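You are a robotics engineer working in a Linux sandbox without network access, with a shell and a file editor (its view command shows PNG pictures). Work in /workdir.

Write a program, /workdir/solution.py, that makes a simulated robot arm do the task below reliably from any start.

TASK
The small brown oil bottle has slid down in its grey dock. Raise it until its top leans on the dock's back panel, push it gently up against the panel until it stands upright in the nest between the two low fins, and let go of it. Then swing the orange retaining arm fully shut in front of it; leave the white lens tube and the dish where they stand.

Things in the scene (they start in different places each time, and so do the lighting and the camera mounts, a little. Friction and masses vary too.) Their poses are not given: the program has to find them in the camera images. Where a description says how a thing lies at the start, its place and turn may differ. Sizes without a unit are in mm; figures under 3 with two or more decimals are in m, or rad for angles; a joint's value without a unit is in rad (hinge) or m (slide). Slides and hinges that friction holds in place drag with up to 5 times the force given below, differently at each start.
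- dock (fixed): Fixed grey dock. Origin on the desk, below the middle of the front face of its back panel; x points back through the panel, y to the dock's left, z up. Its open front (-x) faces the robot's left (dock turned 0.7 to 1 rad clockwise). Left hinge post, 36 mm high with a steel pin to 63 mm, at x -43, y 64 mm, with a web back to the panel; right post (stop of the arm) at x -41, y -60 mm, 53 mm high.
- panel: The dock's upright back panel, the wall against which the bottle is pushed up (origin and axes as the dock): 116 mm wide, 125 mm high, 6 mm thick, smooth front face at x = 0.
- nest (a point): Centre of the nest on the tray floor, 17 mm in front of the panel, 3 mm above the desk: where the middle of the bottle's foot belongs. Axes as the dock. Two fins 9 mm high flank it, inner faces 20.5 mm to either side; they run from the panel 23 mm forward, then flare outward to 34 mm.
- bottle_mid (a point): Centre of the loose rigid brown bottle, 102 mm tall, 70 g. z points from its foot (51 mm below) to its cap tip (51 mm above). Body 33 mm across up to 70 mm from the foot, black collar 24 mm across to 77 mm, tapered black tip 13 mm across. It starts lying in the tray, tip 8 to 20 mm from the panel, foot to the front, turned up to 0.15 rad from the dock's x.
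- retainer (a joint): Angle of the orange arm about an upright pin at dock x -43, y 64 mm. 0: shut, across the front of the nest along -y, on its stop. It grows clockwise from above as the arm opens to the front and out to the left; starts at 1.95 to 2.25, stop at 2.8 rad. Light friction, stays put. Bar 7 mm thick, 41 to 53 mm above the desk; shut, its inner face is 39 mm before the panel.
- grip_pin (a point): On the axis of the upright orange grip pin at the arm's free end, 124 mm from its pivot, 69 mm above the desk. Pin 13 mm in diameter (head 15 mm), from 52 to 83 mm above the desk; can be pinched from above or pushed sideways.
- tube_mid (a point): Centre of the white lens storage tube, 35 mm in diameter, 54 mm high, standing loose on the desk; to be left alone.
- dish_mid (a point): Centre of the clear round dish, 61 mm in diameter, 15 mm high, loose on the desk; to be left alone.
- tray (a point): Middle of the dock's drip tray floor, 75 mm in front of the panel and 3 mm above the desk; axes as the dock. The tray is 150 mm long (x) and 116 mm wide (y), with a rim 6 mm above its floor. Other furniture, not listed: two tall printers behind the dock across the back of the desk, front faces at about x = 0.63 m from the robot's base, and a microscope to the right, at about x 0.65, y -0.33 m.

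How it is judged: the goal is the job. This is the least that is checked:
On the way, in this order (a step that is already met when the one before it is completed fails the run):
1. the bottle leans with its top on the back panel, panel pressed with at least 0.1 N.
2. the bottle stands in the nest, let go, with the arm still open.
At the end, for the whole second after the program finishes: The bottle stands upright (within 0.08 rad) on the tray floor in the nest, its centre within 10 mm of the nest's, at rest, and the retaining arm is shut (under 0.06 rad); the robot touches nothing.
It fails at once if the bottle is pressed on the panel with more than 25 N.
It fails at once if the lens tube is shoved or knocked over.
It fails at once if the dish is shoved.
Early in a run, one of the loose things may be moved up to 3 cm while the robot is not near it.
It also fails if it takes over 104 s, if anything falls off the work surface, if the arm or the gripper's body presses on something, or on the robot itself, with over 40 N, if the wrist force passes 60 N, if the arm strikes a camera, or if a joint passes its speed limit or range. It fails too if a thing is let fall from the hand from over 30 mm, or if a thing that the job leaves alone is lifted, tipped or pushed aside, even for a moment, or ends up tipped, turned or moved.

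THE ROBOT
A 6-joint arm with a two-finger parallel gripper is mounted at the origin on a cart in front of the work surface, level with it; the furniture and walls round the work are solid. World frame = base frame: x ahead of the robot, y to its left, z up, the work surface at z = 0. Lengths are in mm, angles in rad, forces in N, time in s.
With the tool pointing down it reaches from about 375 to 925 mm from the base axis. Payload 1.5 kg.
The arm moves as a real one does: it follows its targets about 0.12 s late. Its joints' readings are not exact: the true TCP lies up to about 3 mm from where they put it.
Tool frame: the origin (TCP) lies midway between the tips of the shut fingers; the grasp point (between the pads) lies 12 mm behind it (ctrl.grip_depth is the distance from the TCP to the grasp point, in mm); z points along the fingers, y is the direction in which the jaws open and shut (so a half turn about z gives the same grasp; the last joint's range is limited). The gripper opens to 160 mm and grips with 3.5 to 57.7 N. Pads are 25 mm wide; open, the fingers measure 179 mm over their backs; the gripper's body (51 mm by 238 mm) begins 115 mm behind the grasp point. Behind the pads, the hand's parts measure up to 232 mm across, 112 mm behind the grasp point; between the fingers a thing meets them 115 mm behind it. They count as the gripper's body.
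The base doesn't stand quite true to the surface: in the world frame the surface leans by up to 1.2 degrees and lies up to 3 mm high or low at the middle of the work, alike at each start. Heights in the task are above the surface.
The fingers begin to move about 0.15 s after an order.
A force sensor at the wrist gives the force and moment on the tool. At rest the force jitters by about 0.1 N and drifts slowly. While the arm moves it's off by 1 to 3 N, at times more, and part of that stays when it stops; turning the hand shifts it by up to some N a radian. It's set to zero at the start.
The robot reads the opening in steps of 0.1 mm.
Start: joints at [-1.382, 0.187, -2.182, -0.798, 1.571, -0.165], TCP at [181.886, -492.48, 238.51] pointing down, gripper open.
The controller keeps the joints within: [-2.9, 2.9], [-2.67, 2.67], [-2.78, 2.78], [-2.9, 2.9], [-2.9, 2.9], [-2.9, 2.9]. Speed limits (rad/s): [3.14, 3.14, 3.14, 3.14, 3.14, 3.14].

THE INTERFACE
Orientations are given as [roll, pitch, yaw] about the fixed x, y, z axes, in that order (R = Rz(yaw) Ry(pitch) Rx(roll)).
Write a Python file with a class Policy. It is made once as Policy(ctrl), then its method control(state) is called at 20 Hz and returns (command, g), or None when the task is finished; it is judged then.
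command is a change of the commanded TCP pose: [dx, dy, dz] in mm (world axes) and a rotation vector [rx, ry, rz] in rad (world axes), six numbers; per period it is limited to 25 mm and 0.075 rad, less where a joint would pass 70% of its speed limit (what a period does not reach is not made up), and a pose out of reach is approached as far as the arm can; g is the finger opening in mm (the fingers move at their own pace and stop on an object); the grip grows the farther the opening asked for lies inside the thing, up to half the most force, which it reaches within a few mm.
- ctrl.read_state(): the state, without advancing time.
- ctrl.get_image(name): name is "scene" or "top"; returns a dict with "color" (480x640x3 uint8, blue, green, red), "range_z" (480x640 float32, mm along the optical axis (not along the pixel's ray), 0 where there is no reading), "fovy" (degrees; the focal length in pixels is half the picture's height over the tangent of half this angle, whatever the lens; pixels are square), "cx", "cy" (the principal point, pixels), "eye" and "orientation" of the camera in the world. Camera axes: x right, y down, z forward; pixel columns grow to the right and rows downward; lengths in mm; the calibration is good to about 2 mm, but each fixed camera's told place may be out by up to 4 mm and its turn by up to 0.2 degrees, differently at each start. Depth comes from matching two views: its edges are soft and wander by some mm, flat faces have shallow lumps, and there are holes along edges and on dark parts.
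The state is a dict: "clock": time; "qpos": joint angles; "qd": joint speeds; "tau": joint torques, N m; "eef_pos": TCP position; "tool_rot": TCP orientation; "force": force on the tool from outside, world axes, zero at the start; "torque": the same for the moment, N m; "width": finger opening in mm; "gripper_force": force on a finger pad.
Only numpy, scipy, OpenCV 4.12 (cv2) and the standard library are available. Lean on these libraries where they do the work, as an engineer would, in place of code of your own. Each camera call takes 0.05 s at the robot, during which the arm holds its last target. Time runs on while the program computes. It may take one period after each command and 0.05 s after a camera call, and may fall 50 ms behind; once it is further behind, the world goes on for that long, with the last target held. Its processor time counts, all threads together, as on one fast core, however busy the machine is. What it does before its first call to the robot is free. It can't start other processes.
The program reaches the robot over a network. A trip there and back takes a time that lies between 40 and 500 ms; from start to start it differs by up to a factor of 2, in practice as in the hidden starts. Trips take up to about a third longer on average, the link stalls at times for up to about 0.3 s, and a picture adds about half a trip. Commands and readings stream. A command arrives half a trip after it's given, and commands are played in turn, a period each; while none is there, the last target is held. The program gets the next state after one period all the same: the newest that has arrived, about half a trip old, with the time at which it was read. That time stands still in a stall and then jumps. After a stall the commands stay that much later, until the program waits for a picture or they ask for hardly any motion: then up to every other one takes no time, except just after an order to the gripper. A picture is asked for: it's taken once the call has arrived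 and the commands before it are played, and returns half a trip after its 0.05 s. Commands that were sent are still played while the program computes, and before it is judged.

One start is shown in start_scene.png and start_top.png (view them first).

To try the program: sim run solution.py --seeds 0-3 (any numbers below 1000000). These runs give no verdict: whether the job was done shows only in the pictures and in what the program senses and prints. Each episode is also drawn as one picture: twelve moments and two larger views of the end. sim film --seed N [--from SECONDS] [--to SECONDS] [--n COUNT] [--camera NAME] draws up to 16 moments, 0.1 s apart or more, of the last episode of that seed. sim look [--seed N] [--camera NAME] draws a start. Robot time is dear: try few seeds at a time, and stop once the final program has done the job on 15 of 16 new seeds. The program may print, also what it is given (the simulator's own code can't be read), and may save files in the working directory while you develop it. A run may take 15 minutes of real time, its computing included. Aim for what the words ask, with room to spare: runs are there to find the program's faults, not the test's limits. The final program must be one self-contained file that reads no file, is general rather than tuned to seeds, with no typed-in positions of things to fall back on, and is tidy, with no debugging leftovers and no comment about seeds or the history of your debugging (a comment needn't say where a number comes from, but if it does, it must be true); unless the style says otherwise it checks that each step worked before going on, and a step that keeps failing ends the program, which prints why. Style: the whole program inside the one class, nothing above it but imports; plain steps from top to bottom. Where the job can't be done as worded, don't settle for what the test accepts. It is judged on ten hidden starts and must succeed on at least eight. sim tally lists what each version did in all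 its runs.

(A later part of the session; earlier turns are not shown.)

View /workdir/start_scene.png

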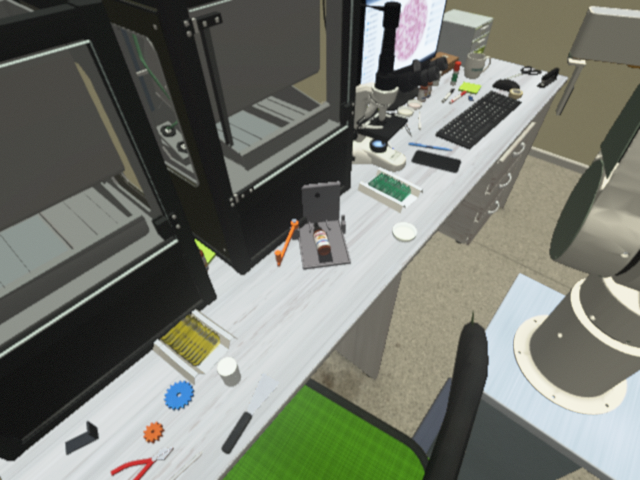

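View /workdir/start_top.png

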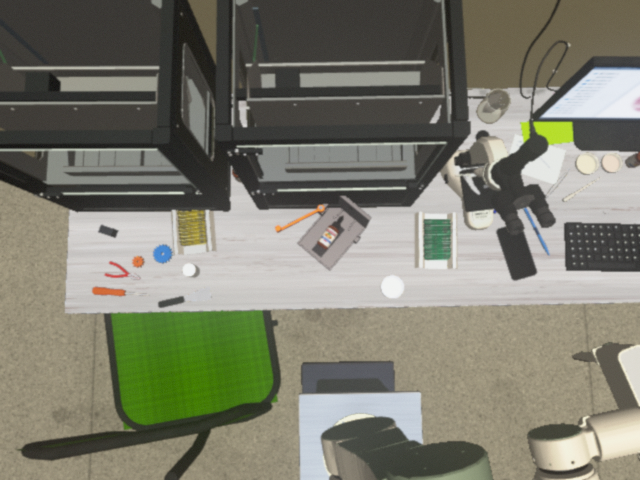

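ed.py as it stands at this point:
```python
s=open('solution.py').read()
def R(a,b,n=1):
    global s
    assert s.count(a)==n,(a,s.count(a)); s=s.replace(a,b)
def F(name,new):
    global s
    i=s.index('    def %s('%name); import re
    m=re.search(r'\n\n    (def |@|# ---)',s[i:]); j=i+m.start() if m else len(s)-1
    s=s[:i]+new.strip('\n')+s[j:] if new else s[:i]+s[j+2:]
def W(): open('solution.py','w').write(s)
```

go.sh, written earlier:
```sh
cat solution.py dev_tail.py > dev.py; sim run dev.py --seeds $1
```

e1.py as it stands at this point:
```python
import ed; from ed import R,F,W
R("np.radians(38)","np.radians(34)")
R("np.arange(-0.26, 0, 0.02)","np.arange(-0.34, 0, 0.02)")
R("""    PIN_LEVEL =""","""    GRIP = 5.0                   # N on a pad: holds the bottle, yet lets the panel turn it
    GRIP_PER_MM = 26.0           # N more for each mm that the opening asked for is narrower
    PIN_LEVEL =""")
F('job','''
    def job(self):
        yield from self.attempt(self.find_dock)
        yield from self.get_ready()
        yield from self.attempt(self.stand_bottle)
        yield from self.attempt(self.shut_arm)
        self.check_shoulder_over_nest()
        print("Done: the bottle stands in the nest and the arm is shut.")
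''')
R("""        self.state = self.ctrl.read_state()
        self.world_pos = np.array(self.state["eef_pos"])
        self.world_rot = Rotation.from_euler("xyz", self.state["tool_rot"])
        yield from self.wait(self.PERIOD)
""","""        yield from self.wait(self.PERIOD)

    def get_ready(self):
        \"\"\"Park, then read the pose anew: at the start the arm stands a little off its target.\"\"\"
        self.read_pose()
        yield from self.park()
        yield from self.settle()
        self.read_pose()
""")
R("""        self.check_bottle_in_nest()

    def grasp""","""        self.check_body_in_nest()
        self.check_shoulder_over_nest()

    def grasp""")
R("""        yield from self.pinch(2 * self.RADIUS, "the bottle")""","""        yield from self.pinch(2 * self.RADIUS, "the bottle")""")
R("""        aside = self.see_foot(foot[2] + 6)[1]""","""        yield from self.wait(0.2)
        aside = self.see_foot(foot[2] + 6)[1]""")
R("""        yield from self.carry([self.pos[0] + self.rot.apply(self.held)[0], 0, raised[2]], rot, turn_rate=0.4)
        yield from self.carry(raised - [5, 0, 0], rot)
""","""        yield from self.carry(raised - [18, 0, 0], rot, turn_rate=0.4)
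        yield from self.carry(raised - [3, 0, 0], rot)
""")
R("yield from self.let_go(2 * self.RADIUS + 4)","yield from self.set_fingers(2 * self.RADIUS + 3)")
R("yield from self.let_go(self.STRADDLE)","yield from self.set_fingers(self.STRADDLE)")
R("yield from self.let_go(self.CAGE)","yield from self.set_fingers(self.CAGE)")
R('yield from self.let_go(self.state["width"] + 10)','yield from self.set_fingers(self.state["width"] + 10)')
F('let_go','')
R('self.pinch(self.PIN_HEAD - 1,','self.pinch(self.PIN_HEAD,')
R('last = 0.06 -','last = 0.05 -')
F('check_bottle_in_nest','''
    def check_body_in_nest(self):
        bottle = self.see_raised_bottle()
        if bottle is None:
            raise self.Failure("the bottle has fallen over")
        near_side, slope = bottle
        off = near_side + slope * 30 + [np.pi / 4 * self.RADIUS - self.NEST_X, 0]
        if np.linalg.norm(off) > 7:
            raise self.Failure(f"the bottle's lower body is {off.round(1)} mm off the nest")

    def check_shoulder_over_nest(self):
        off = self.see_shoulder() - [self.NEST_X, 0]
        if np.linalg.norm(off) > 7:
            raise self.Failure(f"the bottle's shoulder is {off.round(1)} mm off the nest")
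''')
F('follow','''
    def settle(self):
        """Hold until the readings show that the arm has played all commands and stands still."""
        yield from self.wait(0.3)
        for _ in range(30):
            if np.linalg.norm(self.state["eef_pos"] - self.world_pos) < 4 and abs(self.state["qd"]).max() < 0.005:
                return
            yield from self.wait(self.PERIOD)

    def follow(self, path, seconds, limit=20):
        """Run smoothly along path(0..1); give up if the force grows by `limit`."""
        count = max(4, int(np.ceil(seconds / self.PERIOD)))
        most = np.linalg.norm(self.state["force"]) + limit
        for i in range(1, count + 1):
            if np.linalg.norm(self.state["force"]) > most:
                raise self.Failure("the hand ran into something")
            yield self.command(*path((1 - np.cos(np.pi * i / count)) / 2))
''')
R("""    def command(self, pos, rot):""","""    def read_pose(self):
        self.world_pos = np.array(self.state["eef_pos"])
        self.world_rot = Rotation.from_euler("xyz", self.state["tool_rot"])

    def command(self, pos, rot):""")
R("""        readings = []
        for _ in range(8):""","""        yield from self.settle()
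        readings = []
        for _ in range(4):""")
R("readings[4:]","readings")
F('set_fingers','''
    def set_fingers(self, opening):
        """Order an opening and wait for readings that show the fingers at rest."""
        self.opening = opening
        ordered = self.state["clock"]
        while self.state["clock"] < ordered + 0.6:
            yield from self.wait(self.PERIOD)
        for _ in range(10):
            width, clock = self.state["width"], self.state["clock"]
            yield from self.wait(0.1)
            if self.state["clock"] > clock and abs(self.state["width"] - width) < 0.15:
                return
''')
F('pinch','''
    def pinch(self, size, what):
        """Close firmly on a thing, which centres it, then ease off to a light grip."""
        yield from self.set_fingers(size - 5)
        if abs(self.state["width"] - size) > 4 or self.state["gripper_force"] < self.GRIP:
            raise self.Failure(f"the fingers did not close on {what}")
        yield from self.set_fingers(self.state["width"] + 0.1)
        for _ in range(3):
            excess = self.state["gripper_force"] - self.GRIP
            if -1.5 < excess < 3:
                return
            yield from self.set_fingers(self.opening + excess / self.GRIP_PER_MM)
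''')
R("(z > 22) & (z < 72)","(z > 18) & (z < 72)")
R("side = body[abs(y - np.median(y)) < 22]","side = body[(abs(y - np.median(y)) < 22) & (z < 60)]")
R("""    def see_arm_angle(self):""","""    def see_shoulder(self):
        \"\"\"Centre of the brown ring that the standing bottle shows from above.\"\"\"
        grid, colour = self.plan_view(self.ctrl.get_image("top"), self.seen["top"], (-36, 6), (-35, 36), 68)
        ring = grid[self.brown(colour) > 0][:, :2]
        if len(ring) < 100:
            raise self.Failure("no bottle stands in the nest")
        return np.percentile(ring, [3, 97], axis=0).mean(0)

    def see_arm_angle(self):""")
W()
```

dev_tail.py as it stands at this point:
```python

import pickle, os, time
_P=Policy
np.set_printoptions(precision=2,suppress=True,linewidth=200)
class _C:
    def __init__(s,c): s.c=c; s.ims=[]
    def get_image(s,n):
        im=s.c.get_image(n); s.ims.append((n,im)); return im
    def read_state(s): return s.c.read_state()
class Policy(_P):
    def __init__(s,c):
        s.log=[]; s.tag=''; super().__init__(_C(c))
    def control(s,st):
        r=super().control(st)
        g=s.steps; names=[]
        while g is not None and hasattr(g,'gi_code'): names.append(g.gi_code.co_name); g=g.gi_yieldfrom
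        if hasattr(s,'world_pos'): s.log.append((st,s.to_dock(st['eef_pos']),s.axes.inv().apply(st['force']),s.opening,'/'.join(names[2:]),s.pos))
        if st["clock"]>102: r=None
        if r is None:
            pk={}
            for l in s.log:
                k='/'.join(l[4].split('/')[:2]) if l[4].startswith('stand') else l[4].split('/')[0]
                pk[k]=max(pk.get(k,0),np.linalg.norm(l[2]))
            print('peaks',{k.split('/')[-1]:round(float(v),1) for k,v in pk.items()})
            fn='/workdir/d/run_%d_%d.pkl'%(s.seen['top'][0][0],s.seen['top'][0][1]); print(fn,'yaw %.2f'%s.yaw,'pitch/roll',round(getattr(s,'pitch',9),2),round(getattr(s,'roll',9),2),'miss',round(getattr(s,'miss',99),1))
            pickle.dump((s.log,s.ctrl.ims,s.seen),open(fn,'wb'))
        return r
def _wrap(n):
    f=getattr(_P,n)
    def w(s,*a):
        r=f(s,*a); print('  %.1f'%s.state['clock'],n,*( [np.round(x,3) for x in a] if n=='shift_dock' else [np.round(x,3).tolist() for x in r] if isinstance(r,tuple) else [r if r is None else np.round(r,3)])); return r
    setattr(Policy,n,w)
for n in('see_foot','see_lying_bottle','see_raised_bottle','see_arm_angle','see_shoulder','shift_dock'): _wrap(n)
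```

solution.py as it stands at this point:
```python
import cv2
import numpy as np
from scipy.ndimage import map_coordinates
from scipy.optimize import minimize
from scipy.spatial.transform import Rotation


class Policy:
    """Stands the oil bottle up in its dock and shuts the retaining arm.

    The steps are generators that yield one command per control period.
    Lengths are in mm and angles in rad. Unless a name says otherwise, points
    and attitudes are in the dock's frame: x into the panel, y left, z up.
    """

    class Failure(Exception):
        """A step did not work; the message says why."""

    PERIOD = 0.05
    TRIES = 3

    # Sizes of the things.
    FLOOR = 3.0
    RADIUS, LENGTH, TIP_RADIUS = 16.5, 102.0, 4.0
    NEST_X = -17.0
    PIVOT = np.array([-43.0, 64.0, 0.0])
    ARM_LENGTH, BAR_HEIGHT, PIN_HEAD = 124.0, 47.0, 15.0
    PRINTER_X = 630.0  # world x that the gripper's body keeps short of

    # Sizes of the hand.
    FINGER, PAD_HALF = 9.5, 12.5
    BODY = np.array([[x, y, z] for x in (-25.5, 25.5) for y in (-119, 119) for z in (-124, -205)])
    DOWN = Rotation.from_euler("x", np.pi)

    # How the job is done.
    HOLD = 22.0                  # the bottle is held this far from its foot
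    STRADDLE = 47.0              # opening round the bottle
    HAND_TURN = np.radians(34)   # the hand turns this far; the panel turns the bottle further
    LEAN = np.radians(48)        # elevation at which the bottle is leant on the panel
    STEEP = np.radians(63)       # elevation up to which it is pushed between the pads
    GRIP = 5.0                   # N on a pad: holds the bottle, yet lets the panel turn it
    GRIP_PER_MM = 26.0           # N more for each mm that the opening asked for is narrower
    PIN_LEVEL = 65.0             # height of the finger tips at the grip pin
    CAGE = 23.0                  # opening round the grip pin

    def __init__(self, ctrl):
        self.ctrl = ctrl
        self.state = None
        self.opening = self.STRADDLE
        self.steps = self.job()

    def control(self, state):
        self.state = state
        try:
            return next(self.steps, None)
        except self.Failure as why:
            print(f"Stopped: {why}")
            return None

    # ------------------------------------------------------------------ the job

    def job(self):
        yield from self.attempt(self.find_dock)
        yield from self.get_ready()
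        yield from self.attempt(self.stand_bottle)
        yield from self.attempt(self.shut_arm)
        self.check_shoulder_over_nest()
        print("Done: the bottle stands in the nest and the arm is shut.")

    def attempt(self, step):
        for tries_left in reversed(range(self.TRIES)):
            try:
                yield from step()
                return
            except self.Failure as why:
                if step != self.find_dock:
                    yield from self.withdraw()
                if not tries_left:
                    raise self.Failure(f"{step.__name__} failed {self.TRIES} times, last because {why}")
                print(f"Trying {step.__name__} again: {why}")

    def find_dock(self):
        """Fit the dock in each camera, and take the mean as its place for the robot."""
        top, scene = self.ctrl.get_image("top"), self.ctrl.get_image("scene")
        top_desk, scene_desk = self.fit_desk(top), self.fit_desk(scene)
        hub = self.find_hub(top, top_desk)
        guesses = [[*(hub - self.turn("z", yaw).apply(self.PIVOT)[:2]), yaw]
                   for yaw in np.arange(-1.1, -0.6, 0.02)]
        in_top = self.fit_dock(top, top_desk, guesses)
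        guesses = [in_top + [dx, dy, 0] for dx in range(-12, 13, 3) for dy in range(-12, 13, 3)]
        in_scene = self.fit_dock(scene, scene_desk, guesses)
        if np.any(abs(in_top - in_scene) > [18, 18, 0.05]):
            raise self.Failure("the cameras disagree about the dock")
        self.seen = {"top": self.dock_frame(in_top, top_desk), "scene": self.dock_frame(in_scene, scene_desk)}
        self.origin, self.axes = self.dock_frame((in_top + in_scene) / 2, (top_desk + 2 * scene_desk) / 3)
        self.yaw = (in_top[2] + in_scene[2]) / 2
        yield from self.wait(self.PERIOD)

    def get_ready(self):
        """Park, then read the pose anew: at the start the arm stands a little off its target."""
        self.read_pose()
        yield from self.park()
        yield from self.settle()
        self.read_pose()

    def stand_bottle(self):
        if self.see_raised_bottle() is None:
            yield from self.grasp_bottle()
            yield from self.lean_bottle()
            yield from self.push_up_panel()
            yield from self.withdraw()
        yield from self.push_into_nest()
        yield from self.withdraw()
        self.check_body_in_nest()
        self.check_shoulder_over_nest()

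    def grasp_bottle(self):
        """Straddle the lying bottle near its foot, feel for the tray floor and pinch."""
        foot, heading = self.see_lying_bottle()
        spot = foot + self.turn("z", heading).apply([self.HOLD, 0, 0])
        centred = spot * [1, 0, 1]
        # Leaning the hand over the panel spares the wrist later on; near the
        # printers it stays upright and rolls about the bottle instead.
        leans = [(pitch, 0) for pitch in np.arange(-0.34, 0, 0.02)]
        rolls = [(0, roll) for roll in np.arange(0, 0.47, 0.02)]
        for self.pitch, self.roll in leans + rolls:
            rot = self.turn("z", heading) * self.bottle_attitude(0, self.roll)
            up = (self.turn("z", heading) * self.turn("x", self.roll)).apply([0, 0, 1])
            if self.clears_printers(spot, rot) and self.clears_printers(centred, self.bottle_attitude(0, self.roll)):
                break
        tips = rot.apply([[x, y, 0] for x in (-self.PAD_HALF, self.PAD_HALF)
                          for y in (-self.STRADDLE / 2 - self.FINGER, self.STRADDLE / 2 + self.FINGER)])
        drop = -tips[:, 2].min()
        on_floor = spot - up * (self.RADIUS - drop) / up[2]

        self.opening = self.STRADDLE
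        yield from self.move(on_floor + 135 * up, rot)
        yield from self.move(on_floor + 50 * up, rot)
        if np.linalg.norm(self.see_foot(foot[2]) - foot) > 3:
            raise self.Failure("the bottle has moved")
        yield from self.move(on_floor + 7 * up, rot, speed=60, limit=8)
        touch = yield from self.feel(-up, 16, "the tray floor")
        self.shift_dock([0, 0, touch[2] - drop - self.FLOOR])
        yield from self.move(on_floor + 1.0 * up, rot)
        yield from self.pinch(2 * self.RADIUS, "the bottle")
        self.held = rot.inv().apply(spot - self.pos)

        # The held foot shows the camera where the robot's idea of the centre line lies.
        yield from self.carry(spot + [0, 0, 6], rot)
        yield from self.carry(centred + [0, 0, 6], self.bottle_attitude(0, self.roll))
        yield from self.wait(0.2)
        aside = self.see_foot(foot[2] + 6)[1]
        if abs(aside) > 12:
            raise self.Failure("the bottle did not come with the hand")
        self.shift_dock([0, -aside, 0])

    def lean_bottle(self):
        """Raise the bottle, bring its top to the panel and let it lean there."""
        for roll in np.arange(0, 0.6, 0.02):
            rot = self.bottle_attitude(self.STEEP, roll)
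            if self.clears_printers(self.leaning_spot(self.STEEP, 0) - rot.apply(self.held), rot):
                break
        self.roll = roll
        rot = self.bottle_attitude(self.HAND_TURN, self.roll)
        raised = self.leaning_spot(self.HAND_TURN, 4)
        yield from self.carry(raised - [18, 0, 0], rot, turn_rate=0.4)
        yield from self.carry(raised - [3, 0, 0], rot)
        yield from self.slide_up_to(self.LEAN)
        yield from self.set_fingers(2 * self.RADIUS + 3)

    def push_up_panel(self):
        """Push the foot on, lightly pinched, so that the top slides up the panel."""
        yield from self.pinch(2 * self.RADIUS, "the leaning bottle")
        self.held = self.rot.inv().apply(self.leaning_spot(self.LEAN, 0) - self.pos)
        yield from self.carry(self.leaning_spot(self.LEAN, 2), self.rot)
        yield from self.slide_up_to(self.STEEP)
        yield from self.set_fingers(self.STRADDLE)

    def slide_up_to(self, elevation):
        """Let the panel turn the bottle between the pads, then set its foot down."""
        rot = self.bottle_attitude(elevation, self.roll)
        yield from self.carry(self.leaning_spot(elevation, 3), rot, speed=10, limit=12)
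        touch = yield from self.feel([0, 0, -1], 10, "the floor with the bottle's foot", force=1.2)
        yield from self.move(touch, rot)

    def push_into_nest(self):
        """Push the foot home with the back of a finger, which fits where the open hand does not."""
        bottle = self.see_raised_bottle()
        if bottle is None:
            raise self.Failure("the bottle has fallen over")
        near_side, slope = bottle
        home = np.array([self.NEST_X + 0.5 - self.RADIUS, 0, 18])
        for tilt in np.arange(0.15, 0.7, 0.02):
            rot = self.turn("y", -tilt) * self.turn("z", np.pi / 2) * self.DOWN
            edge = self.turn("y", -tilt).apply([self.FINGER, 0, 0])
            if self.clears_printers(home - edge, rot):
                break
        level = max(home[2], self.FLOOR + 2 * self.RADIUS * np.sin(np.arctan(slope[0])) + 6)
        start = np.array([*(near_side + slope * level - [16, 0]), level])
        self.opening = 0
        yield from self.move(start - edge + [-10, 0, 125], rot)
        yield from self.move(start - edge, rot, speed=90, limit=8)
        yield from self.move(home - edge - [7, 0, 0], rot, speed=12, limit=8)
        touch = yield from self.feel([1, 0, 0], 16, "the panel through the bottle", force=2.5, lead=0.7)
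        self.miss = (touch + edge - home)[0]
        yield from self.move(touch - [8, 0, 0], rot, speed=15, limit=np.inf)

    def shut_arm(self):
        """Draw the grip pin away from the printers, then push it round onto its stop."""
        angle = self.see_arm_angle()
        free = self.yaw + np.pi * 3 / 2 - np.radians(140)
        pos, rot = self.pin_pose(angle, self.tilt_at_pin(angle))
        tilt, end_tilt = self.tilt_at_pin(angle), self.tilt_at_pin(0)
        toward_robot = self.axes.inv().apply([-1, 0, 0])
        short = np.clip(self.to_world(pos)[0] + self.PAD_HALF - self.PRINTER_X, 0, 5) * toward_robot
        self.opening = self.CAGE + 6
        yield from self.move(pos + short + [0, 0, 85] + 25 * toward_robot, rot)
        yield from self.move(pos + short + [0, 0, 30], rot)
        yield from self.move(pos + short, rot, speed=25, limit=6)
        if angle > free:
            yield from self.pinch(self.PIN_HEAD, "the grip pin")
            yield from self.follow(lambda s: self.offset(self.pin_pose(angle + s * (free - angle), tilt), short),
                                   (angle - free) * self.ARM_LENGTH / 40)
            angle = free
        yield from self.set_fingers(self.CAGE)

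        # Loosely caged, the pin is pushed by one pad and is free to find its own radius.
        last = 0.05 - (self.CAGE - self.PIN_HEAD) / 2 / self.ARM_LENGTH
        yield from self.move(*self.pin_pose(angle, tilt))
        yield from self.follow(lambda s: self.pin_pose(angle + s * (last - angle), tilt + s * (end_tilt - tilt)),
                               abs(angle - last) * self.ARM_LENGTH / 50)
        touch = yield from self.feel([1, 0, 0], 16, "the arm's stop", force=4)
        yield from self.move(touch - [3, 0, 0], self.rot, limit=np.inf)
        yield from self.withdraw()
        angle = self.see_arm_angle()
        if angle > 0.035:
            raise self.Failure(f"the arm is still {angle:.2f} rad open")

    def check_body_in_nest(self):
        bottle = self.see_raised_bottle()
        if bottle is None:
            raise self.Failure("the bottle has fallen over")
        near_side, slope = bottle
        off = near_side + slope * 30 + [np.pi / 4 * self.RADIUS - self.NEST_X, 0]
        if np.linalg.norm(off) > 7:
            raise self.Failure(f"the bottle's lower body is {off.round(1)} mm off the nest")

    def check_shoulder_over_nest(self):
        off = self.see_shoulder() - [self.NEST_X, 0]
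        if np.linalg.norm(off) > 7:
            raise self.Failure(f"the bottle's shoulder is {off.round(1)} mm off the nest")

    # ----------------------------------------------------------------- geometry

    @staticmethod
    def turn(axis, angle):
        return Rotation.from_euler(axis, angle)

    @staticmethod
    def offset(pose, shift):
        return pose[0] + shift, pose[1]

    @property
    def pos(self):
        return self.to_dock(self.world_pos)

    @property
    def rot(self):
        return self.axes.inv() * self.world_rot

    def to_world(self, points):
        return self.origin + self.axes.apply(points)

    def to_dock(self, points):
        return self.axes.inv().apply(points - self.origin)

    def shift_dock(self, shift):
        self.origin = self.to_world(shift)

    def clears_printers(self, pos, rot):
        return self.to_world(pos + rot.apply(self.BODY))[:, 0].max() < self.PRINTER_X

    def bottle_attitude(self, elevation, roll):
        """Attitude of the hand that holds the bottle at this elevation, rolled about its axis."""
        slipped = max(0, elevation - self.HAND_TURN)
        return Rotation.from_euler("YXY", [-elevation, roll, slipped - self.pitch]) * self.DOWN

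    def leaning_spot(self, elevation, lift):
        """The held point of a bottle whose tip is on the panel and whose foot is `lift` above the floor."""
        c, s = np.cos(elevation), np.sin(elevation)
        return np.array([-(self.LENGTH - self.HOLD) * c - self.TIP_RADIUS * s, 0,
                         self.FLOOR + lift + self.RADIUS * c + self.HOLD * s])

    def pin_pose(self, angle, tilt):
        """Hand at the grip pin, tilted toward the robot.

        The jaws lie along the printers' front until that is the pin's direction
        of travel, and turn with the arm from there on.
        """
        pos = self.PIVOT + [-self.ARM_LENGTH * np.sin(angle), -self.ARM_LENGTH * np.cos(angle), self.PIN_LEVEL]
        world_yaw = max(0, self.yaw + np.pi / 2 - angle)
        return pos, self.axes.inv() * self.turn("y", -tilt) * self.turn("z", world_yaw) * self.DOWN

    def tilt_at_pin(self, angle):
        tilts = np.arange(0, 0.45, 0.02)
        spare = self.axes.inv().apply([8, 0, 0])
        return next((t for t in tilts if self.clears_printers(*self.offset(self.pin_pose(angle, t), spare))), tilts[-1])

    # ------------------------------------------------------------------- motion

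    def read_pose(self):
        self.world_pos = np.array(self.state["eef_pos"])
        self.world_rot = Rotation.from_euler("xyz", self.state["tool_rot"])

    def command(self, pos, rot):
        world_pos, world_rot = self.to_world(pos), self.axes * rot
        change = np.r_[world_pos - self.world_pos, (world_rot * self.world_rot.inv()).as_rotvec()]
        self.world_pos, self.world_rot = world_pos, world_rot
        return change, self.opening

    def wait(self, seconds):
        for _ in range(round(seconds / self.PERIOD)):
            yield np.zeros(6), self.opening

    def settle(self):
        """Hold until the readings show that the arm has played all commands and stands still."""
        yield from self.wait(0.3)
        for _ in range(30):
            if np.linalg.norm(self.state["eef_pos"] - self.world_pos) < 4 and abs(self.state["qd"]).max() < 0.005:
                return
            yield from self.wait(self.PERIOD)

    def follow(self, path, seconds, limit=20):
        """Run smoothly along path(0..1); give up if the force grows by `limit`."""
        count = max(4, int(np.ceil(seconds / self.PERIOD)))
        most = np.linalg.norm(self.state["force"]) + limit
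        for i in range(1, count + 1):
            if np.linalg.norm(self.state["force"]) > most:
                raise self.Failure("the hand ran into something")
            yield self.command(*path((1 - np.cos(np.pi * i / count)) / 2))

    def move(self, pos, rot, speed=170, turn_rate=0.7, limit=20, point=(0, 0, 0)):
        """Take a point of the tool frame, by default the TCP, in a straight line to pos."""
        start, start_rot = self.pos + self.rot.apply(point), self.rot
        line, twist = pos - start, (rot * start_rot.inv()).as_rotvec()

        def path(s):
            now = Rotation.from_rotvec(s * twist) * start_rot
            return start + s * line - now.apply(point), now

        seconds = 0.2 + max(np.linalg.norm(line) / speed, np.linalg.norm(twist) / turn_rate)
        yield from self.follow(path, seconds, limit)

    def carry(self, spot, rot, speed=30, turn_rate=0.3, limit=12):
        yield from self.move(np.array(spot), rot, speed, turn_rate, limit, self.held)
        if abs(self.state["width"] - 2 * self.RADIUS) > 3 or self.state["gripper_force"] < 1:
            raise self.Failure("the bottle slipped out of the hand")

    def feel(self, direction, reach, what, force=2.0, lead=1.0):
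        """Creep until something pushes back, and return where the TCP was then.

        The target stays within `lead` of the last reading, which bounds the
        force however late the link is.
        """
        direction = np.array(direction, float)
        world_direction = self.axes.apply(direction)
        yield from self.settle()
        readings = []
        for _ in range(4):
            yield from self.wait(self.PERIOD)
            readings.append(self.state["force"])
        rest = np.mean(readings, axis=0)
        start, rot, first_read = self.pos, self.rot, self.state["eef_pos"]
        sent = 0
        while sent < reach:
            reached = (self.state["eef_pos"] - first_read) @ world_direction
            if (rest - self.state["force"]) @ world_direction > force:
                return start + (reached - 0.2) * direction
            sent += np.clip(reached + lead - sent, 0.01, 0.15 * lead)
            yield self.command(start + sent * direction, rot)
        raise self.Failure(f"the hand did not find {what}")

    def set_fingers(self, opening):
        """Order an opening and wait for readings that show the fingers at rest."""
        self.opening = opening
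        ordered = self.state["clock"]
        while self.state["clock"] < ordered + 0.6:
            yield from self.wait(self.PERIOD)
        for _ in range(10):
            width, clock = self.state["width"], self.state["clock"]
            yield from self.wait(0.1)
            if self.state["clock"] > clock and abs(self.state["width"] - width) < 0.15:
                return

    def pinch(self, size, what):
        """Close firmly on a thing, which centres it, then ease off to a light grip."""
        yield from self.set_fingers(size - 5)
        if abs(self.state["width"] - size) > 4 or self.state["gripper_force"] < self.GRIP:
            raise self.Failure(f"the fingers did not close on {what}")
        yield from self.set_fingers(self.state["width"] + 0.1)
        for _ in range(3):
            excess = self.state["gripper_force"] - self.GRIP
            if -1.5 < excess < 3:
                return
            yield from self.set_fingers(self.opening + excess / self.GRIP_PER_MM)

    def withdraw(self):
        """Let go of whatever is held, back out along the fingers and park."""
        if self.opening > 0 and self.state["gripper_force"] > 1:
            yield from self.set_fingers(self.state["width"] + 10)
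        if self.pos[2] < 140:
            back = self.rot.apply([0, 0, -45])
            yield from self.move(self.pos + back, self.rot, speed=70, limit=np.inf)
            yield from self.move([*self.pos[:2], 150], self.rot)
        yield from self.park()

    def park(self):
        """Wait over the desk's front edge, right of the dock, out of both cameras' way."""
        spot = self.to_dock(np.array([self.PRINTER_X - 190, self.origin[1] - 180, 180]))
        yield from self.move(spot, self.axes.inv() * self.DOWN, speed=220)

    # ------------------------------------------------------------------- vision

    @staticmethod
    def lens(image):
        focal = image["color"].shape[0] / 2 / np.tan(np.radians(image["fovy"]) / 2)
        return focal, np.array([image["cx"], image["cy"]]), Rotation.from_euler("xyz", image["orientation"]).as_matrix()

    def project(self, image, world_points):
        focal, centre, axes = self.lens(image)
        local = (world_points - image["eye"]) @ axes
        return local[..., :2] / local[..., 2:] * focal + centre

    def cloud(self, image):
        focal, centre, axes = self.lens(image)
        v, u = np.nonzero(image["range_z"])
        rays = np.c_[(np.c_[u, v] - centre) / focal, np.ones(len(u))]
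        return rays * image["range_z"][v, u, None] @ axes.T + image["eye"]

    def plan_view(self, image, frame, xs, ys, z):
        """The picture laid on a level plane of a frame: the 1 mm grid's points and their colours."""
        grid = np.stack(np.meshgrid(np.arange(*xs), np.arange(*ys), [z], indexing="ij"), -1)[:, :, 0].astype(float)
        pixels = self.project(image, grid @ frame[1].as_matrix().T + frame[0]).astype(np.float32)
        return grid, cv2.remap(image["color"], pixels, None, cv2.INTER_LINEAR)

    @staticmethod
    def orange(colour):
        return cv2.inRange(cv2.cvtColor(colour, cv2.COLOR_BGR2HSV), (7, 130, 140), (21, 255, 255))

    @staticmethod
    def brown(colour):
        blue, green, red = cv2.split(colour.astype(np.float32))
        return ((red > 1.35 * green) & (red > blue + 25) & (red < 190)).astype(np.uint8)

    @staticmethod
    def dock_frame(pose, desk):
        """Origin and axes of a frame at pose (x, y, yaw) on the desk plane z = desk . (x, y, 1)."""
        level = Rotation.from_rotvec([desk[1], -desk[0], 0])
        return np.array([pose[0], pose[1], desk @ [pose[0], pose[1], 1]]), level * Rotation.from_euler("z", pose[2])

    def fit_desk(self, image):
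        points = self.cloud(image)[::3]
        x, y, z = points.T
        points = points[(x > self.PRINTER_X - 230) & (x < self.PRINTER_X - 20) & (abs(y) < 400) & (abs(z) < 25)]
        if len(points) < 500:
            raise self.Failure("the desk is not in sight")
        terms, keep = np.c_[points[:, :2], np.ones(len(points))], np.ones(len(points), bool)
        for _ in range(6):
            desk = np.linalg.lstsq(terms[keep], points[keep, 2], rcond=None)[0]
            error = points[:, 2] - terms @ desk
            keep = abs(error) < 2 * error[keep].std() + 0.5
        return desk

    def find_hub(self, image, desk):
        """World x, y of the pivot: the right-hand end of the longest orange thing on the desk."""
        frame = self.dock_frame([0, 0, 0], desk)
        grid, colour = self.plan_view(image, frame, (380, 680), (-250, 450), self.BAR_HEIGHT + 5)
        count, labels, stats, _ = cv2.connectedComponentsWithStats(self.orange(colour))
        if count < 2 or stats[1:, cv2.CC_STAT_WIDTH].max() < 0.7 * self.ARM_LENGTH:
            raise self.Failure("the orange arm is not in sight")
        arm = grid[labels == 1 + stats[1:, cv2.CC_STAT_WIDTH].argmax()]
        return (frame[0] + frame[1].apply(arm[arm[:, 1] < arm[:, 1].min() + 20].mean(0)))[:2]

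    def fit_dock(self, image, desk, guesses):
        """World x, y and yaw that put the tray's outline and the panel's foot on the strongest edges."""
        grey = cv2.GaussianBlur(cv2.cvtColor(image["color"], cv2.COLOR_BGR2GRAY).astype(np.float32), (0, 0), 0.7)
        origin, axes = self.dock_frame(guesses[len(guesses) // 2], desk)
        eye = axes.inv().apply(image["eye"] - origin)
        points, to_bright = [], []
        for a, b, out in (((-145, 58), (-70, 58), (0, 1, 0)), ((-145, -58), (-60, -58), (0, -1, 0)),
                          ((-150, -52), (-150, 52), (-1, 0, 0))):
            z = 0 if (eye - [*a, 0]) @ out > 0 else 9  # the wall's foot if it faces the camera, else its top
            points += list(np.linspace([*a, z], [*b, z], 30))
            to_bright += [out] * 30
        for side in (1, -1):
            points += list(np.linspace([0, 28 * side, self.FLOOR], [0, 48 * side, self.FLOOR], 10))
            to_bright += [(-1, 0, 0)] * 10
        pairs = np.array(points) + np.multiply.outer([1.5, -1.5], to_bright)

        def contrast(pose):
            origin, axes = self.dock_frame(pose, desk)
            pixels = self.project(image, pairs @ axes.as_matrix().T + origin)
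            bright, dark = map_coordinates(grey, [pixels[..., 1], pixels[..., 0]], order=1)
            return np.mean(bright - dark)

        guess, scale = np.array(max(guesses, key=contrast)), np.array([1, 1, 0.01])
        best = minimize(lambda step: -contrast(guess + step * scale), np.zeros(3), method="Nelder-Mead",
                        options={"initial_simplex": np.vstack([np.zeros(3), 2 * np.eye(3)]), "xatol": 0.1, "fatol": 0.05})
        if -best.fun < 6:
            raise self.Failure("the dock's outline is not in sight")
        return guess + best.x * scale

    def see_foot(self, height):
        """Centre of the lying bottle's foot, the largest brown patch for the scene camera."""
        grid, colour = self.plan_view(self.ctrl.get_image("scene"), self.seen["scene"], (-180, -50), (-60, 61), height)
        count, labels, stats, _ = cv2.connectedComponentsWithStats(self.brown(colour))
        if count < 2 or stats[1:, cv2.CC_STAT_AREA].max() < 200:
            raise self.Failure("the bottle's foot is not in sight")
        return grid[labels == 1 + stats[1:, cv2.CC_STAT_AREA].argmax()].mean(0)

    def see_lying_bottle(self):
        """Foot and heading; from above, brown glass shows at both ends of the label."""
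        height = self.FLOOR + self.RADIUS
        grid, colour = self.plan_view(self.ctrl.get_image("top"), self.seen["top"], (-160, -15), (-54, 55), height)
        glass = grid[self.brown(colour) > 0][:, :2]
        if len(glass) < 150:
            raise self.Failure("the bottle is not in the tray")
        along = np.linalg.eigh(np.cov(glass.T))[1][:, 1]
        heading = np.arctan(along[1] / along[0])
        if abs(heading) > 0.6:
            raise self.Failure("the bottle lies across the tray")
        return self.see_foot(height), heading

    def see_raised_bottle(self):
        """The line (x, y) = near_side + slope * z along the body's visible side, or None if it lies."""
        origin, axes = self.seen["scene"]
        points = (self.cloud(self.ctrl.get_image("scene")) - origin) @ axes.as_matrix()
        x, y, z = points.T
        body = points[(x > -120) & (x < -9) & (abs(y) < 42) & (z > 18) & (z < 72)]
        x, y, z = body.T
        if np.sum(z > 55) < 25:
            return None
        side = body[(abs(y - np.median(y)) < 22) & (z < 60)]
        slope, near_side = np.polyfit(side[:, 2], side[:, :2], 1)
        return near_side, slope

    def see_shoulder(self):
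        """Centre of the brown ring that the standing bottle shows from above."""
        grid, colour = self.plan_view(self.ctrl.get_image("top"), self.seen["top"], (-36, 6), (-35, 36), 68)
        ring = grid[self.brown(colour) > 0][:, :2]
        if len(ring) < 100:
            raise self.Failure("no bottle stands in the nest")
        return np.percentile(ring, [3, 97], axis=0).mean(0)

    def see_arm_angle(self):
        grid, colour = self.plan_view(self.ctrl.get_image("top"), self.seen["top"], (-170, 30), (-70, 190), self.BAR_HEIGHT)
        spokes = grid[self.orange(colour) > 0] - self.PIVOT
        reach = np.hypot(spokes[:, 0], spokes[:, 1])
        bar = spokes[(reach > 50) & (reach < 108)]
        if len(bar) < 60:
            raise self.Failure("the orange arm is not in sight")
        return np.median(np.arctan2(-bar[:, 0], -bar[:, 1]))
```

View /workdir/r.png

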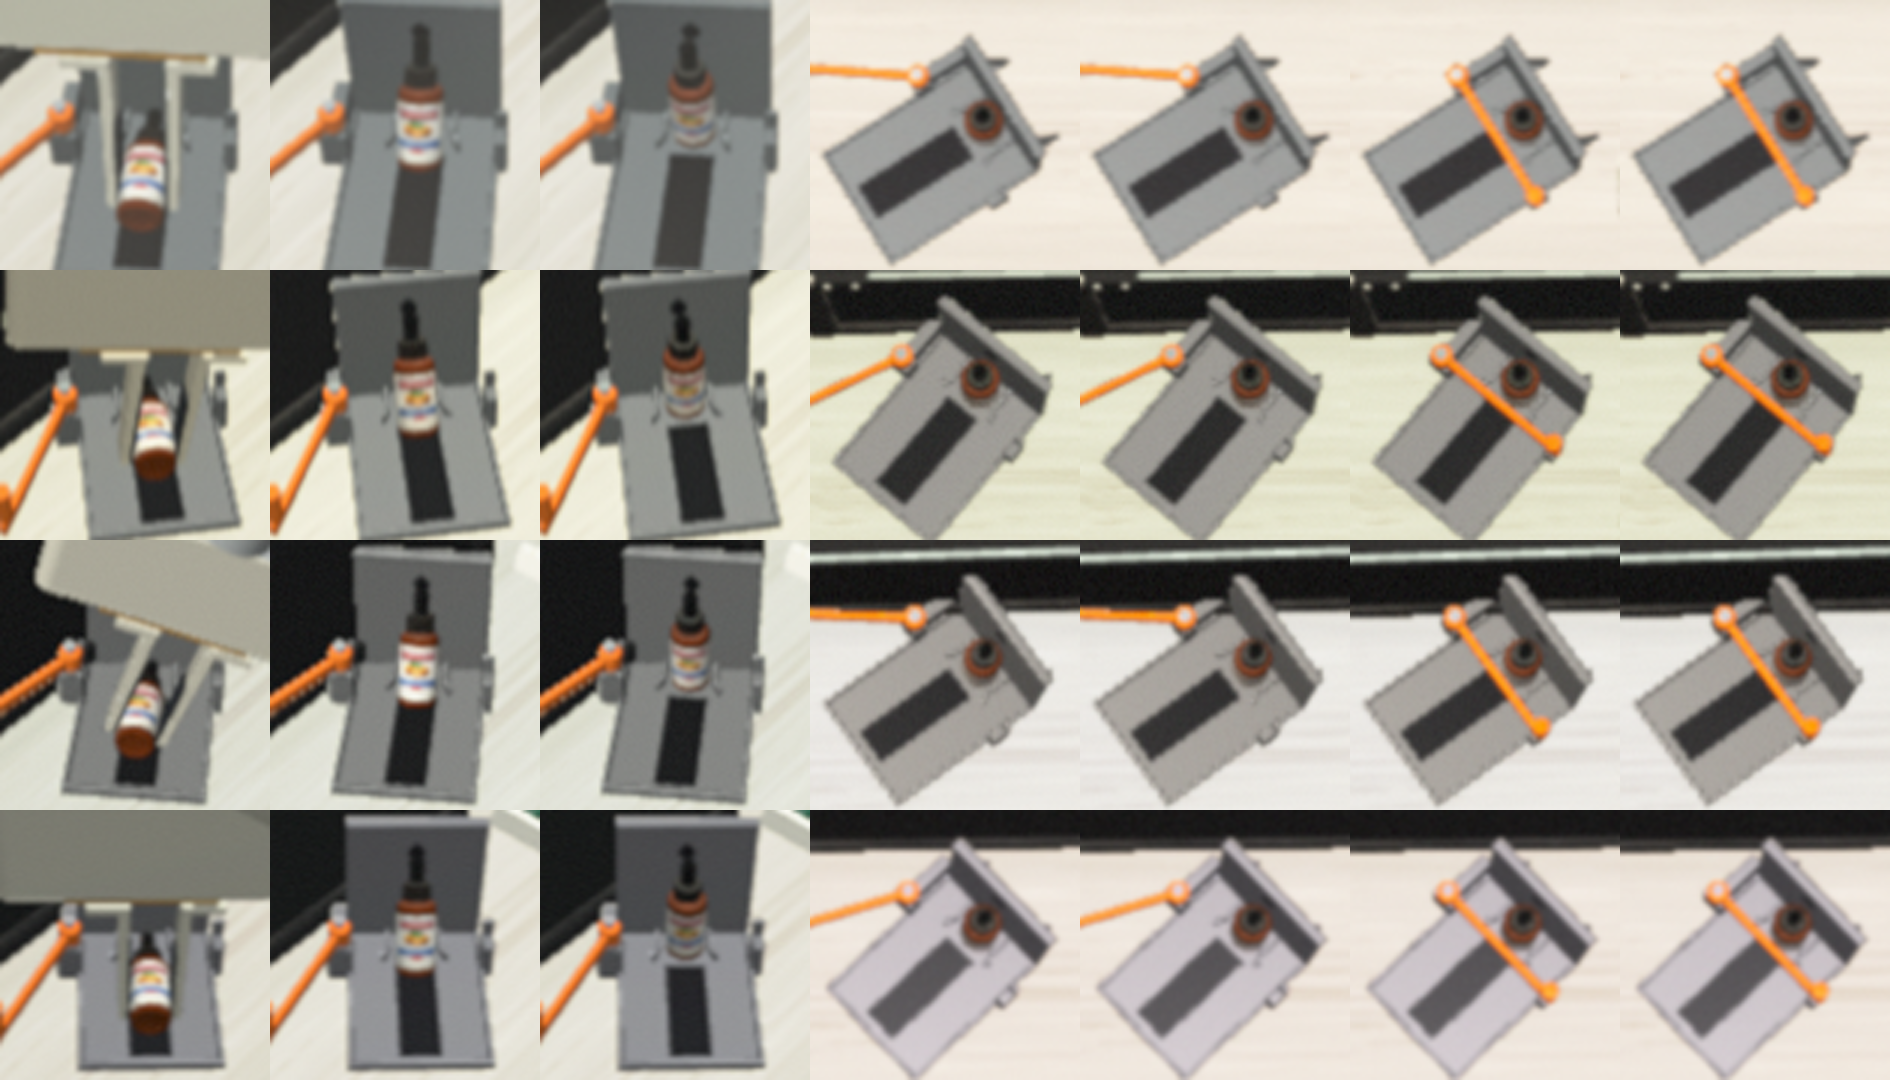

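```bash
cd /workdir; cat > e2.py <<'E'
import ed; from ed import R,F,W
R("""    GRIP = 5.0                   # N on a pad: holds the bottle, yet lets the panel turn it
    GRIP_PER_MM = 26.0           # N more for each mm that the opening asked for is narrower
""","""    SQUEEZE = 1.55               # asking for this much under a thing's size grips it with about 9 N
""")
F('pinch','''
    def pinch(self, size, what):
        """Take a light grip, tightening it in small steps until the pads feel the thing."""
        self.pinching = True
        for extra in (0, 0.2, 0.5, 1.2, 2.2):
            yield from self.set_fingers(size - self.SQUEEZE - extra)
            if self.state["gripper_force"] > 5 and self.state["width"] < size + 4:
                return
        raise self.Failure(f"the fingers did not close on {what}")

    def let_go(self, opening):
        self.pinching = False
        yield from self.set_fingers(opening)
''')
R("yield from self.set_fingers(2 * self.RADIUS + 3)","yield from self.let_go(2 * self.RADIUS + 3)")
R("yield from self.set_fingers(self.STRADDLE)","yield from self.let_go(self.STRADDLE)")
R("yield from self.set_fingers(self.CAGE)","yield from self.let_go(self.CAGE)")
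R('''        if self.opening > 0 and self.state["gripper_force"] > 1:
            yield from self.set_fingers(self.state["width"] + 10)''','''        if self.pinching:
            yield from self.let_go(self.state["width"] + 10)''')
R("        self.steps = self.job()","        self.pinching = False\n        self.steps = self.job()")
R("self.leaning_spot(elevation, 3)","self.leaning_spot(elevation, 4.5)")
R("self.leaning_spot(self.LEAN, 2)","self.leaning_spot(self.LEAN, 3.5)")
R("""        yield from self.push_into_nest()
""","""        panel_x = yield from self.push_into_nest()
""")
R("""        self.check_shoulder_over_nest()

    def grasp""","""        self.check_shoulder_over_nest()
        self.shift_dock([panel_x, 0, 0])

    def grasp""")
R("""        self.miss = (touch + edge - home)[0]
        yield from self.move(touch - [8, 0, 0], rot, speed=15, limit=np.inf)
""","""        yield from self.move(touch - [8, 0, 0], rot, speed=15, limit=np.inf)
        return (touch + edge - home)[0]
""")
R('''which fits where the open hand does not."""''','''which fits where the open hand does not.

        Returns the x at which the panel was felt.
        """''')
W()
E
python3 e2.py; sed -i "s/,'miss',round(getattr(s,'miss',99),1))/,'grips',[(round(a[0]['width'],1),round(a[0]['gripper_force'])) for a,b in zip(s.log,s.log[1:]) if 'pinch' in a[4] and 'pinch' not in b[4]],'min held',min([round(l[0]['gripper_force'],1) for l in s.log if 'carry' in l[4]] or [0]))/" dev_tail.py; sh go.sh 4-9; sh go.sh 1
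```

```text
seed 4: ran (66.91 s, 0.35 s of it while the program computed)
  peaks (forces smoothed over 0.04 s; joint_speed as a share of its limit): {'wrist_N': 12.86, 'joint_speed': 0.47}
  printed:
      3.1 see_raised_bottle None
      3.1 see_foot [-111.45   -1.43   19.5 ]
      3.1 see_lying_bottle [-111.446, -1.432, 19.5] -0.075
      6.3 see_foot [-111.29   -1.41   19.5 ]
      10.9 shift_dock [ 0.    0.   -0.09]
      13.0 see_foot [-111.58   -1.34   25.5 ]
      13.0 shift_dock [0.   1.34 0.  ]
      29.4 see_raised_bottle [-68.714, 3.977] [0.591, -0.062]
      45.4 see_raised_bottle [-25.844, 0.564] [0.023, -0.063]
      45.4 see_shoulder [-17.    -2.44]
      45.4 shift_dock [2.12 0.   0.  ]
      45.4 see_arm_angle 2.258
      64.8 see_arm_angle -0.01
      64.8 see_shoulder [-17.    -2.44]
    Done: the bottle stands in the nest and the arm is shut.
    peaks {'park': 1.7, 'settle': 1.4, 'grasp_bottle': 13.3, 'lean_bottle': 4.3, 'push_up_panel': 5.0, 'withdraw': 4.6, 'push_into_nest': 4.9, 'shut_arm': 12.7, '': 1.9}
    /workdir/d/run_549_17.pkl yaw -0.97 pitch/roll -0.12 0.0 grips [(31.8, 12), (31.6, 8), (13.9, 20)] min held 7.6
seed 5: ran (64.32 s, 0.68 s of it while the program computed)
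  peaks (forces smoothed over 0.04 s; joint_speed as a share of its limit): {'wrist_N': 15.37, 'joint_speed': 0.46}
  printed:
      3.6 see_raised_bottle None
      3.6 see_foot [-118.89    0.87   19.5 ]
      3.6 see_lying_bottle [-118.891, 0.872, 19.5] -0.052
      6.7 see_foot [-118.86    0.83   19.5 ]
      11.8 shift_dock [ 0.    0.   -1.75]
      13.8 see_foot [-119.22    0.78   25.5 ]
      13.8 shift_dock [ 0.   -0.78  0.  ]
      28.8 see_raised_bottle [-62.113, -1.632] [0.415, 0.051]
      43.7 see_raised_bottle [-27.2, 0.988] [0.008, 0.025]
      43.7 see_shoulder [-17.   -1.5]
      43.7 shift_dock [-0.42  0.    0.  ]
      43.7 see_arm_angle 2.06
      62.5 see_arm_angle -0.01
      62.5 see_shoulder [-17.    -0.55]
    Done: the bottle stands in the nest and the arm is shut.
    peaks {'park': 4.6, 'settle': 1.2, 'grasp_bottle': 16.0, 'lean_bottle': 4.8, 'push_up_panel': 4.1, 'withdraw': 2.2, 'push_into_nest': 5.2, 'shut_arm': 7.5, '': 1.0}
    /workdir/d/run_574_75.pkl yaw -0.74 pitch/roll -0.14 0.0 grips [(31.8, 11), (31.6, 8), (13.9, 20)] min held 7.4
seed 6: ran (80.42 s, 0.21 s of it while the program computed)
  peaks (forces smoothed over 0.04 s; joint_speed as a share of its limit): {'wrist_N': 12.96, 'joint_speed': 0.45}
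  printed:
      3.3 see_raised_bottle None
      3.3 see_foot [-106.67    0.82   19.5 ]
      3.3 see_lying_bottle [-106.673, 0.822, 19.5] -0.03
      6.8 see_foot [-101.2     1.47   19.5 ]
    Trying stand_bottle again: the bottle has moved
      10.0 see_raised_bottle None
      10.0 see_foot [-106.76    1.48   19.5 ]
      10.0 see_lying_bottle [-106.763, 1.481, 19.5] -0.035
      13.5 see_foot [-106.95    0.48   19.5 ]
      20.9 shift_dock [ 0.    0.   -3.19]
      22.8 see_foot [-107.32    2.07   25.5 ]
      22.8 shift_dock [ 0.   -2.07  0.  ]
      44.0 see_raised_bottle [-65.515, -0.423] [0.532, 0.017]
      59.6 see_raised_bottle [-29.186, -0.971] [0.063, 0.062]
      59.6 see_shoulder [-21.61  -1.5 ]
      59.6 shift_dock [0.25 0.   0.  ]
      59.6 see_arm_angle 1.98
      78.4 see_arm_angle -0.013
      78.4 see_shoulder [-22.15  -1.05]
    Done: the bottle stands in the nest and the arm is shut.
    peaks {'park': 2.1, 'settle': 1.4, 'grasp_bottle': 13.5, 'withdraw': 3.1, 'lean_bottle': 7.2, 'push_up_panel': 4.8, 'push_into_nest': 6.4, 'shut_arm': 9.2, '': 1.6}
    /workdir/d/run_574_-35.pkl yaw -0.88 pitch/roll 0 0.0 grips [(31.9, 15), (31.6, 9), (13.9, 20)] min held 8.0
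seed 7: ran (65.19 s, 0.23 s of it while the program computed)
  peaks (forces smoothed over 0.04 s; joint_speed as a share of its limit): {'wrist_N': 11.3, 'joint_speed': 0.46}
  printed:
      3.6 see_raised_bottle None
      3.6 see_foot [-115.49    4.73   19.5 ]
      3.6 see_lying_bottle [-115.49, 4.727, 19.5] 0.098
      6.7 see_foot [-115.47    4.66   19.5 ]
      11.4 shift_dock [ 0.    0.   -0.62]
      13.7 see_foot [-115.67   -1.35   25.5 ]
      13.7 shift_dock [0.   1.35 0.  ]
      29.0 see_raised_bottle [-62.077, -0.572] [0.424, 0.025]
      43.9 see_raised_bottle [-27.046, 0.456] [0.044, -0.004]
      43.9 see_shoulder [-16.   -1.5]
      43.9 shift_dock [0.61 0.   0.  ]
      43.9 see_arm_angle 2.26
      63.4 see_arm_angle 0.0
      63.4 see_shoulder [-16.   -1.5]
    Done: the bottle stands in the nest and the arm is shut.
    peaks {'park': 4.7, 'settle': 0.9, 'grasp_bottle': 11.3, 'lean_bottle': 6.0, 'push_up_panel': 4.2, 'withdraw': 5.8, 'push_into_nest': 5.8, 'shut_arm': 10.5, '': 1.5}
    /workdir/d/run_548_141.pkl yaw -0.93 pitch/roll -0.16 0.0 grips [(31.6, 8), (31.6, 8), (13.9, 20)] min held 8.0
seed 8: ran (23.45 s, 0.16 s of it while the program computed)
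  peaks (forces smoothed over 0.04 s; joint_speed as a share of its limit): {'wrist_N': 3.7, 'joint_speed': 0.44}
  printed:
      3.5 see_raised_bottle None
      3.5 see_foot [-102.02   -1.88   19.5 ]
      3.5 see_lying_bottle [-102.017, -1.882, 19.5] -0.009
      6.6 see_foot [-107.7    -1.79   19.5 ]
    Trying stand_bottle again: the bottle has moved
      9.5 see_raised_bottle None
      9.5 see_foot [-107.88   -1.82   19.5 ]
      9.5 see_lying_bottle [-107.884, -1.817, 19.5] -0.012
      12.6 see_foot [-102.08   -1.84   19.5 ]
    Trying stand_bottle again: the bottle has moved
      15.7 see_raised_bottle None
      15.7 see_foot [-102.3    -1.87   19.5 ]
      15.7 see_lying_bottle [-102.297, -1.874, 19.5] -0.011
      18.8 see_foot [-108.12   -1.52   19.5 ]
    Stopped: stand_bottle failed 3 times, last because the bottle has moved
    peaks {'park': 5.0, 'settle': 1.9, 'grasp_bottle': 4.5, 'withdraw': 2.3, '': 0.5}
    /workdir/d/run_560_88.pkl yaw -0.76 pitch/roll -0.16 0 grips [] min held 0
seed 9: ran (65.16 s, 0.36 s of it while the program computed)
  peaks (forces smoothed over 0.04 s; joint_speed as a share of its limit): {'wrist_N': 15.71, 'joint_speed': 0.46}
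  printed:
      3.7 see_raised_bottle None
      3.7 see_foot [-111.12    4.58   19.5 ]
      3.7 see_lying_bottle [-111.117, 4.58, 19.5] 0.129
      6.8 see_foot [-111.06    4.64   19.5 ]
      12.3 shift_dock [ 0.    0.   -2.97]
      14.5 see_foot [-111.3     1.43   25.5 ]
      14.5 shift_dock [ 0.   -1.43  0.  ]
      29.8 see_raised_bottle [-64.95, 0.892] [0.459, 0.003]
      44.9 see_raised_bottle [-29.013, -2.185] [0.016, 0.05]
      44.9 see_shoulder [-16.   -4.5]
      44.9 shift_dock [0.26 0.   0.  ]
      44.9 see_arm_angle 2.068
      63.3 see_arm_angle -0.01
      63.3 see_shoulder [-16.    -4.04]
    Done: the bottle stands in the nest and the arm is shut.
    peaks {'park': 1.8, 'settle': 1.1, 'grasp_bottle': 15.8, 'lean_bottle': 4.4, 'push_up_panel': 4.0, 'withdraw': 2.5, 'push_into_nest': 5.8, 'shut_arm': 7.5, '': 1.4}
    /workdir/d/run_571_147.pkl yaw -0.77 pitch/roll -0.14 0.0 grips [(31.6, 8), (31.6, 9), (13.9, 20)] min held 7.9
seed 4 drawn, picture: /workdir/pics/film_23_4.png
seed 5 drawn, picture: /workdir/pics/film_23_5.png
seed 6 drawn, picture: /workdir/pics/film_23_6.png
seed 7 drawn, picture: /workdir/pics/film_23_7.png
seed 8 drawn, picture: /workdir/pics/film_23_8.png
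seed 9 drawn, picture: /workdir/pics/film_23_9.png
6 run
seed 1: ran (65.59 s, 0.14 s of it while the program computed)
  peaks (forces smoothed over 0.04 s; joint_speed as a share of its limit): {'wrist_N': 14.41, 'joint_speed': 0.43}
  printed:
      3.4 see_raised_bottle None
      3.4 see_foot [-116.58   -0.84   19.5 ]
      3.4 see_lying_bottle [-116.576, -0.836, 19.5] -0.022
      6.7 see_foot [-116.55   -0.8    19.5 ]
      10.3 shift_dock [0.   0.   2.52]
      12.2 see_foot [-115.71    2.     25.5 ]
      12.2 shift_dock [ 0. -2.  0.]
      29.0 see_raised_bottle [-58.582, -0.137] [0.344, 0.022]
      44.7 see_raised_bottle [-27.206, -1.258] [0.003, 0.074]
      44.7 see_shoulder [-17.5   -1.69]
      44.7 shift_dock [1.41 0.   0.  ]
      44.7 see_arm_angle 2.007
      63.6 see_arm_angle -0.013
      63.6 see_shoulder [-17.   -1.5]
    Done: the bottle stands in the nest and the arm is shut.
    peaks {'park': 2.2, 'settle': 1.9, 'grasp_bottle': 14.7, 'lean_bottle': 4.1, 'push_up_panel': 4.2, 'withdraw': 2.9, 'push_into_nest': 6.4, 'shut_arm': 8.0, '': 1.0}
    /workdir/d/run_600_104.pkl yaw -0.71 pitch/roll 0 0.0 grips [(31.8, 11), (31.6, 8), (13.9, 20)] min held 7.5
seed 1 drawn, picture: /workdir/pics/film_24_1.png
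1 run
```

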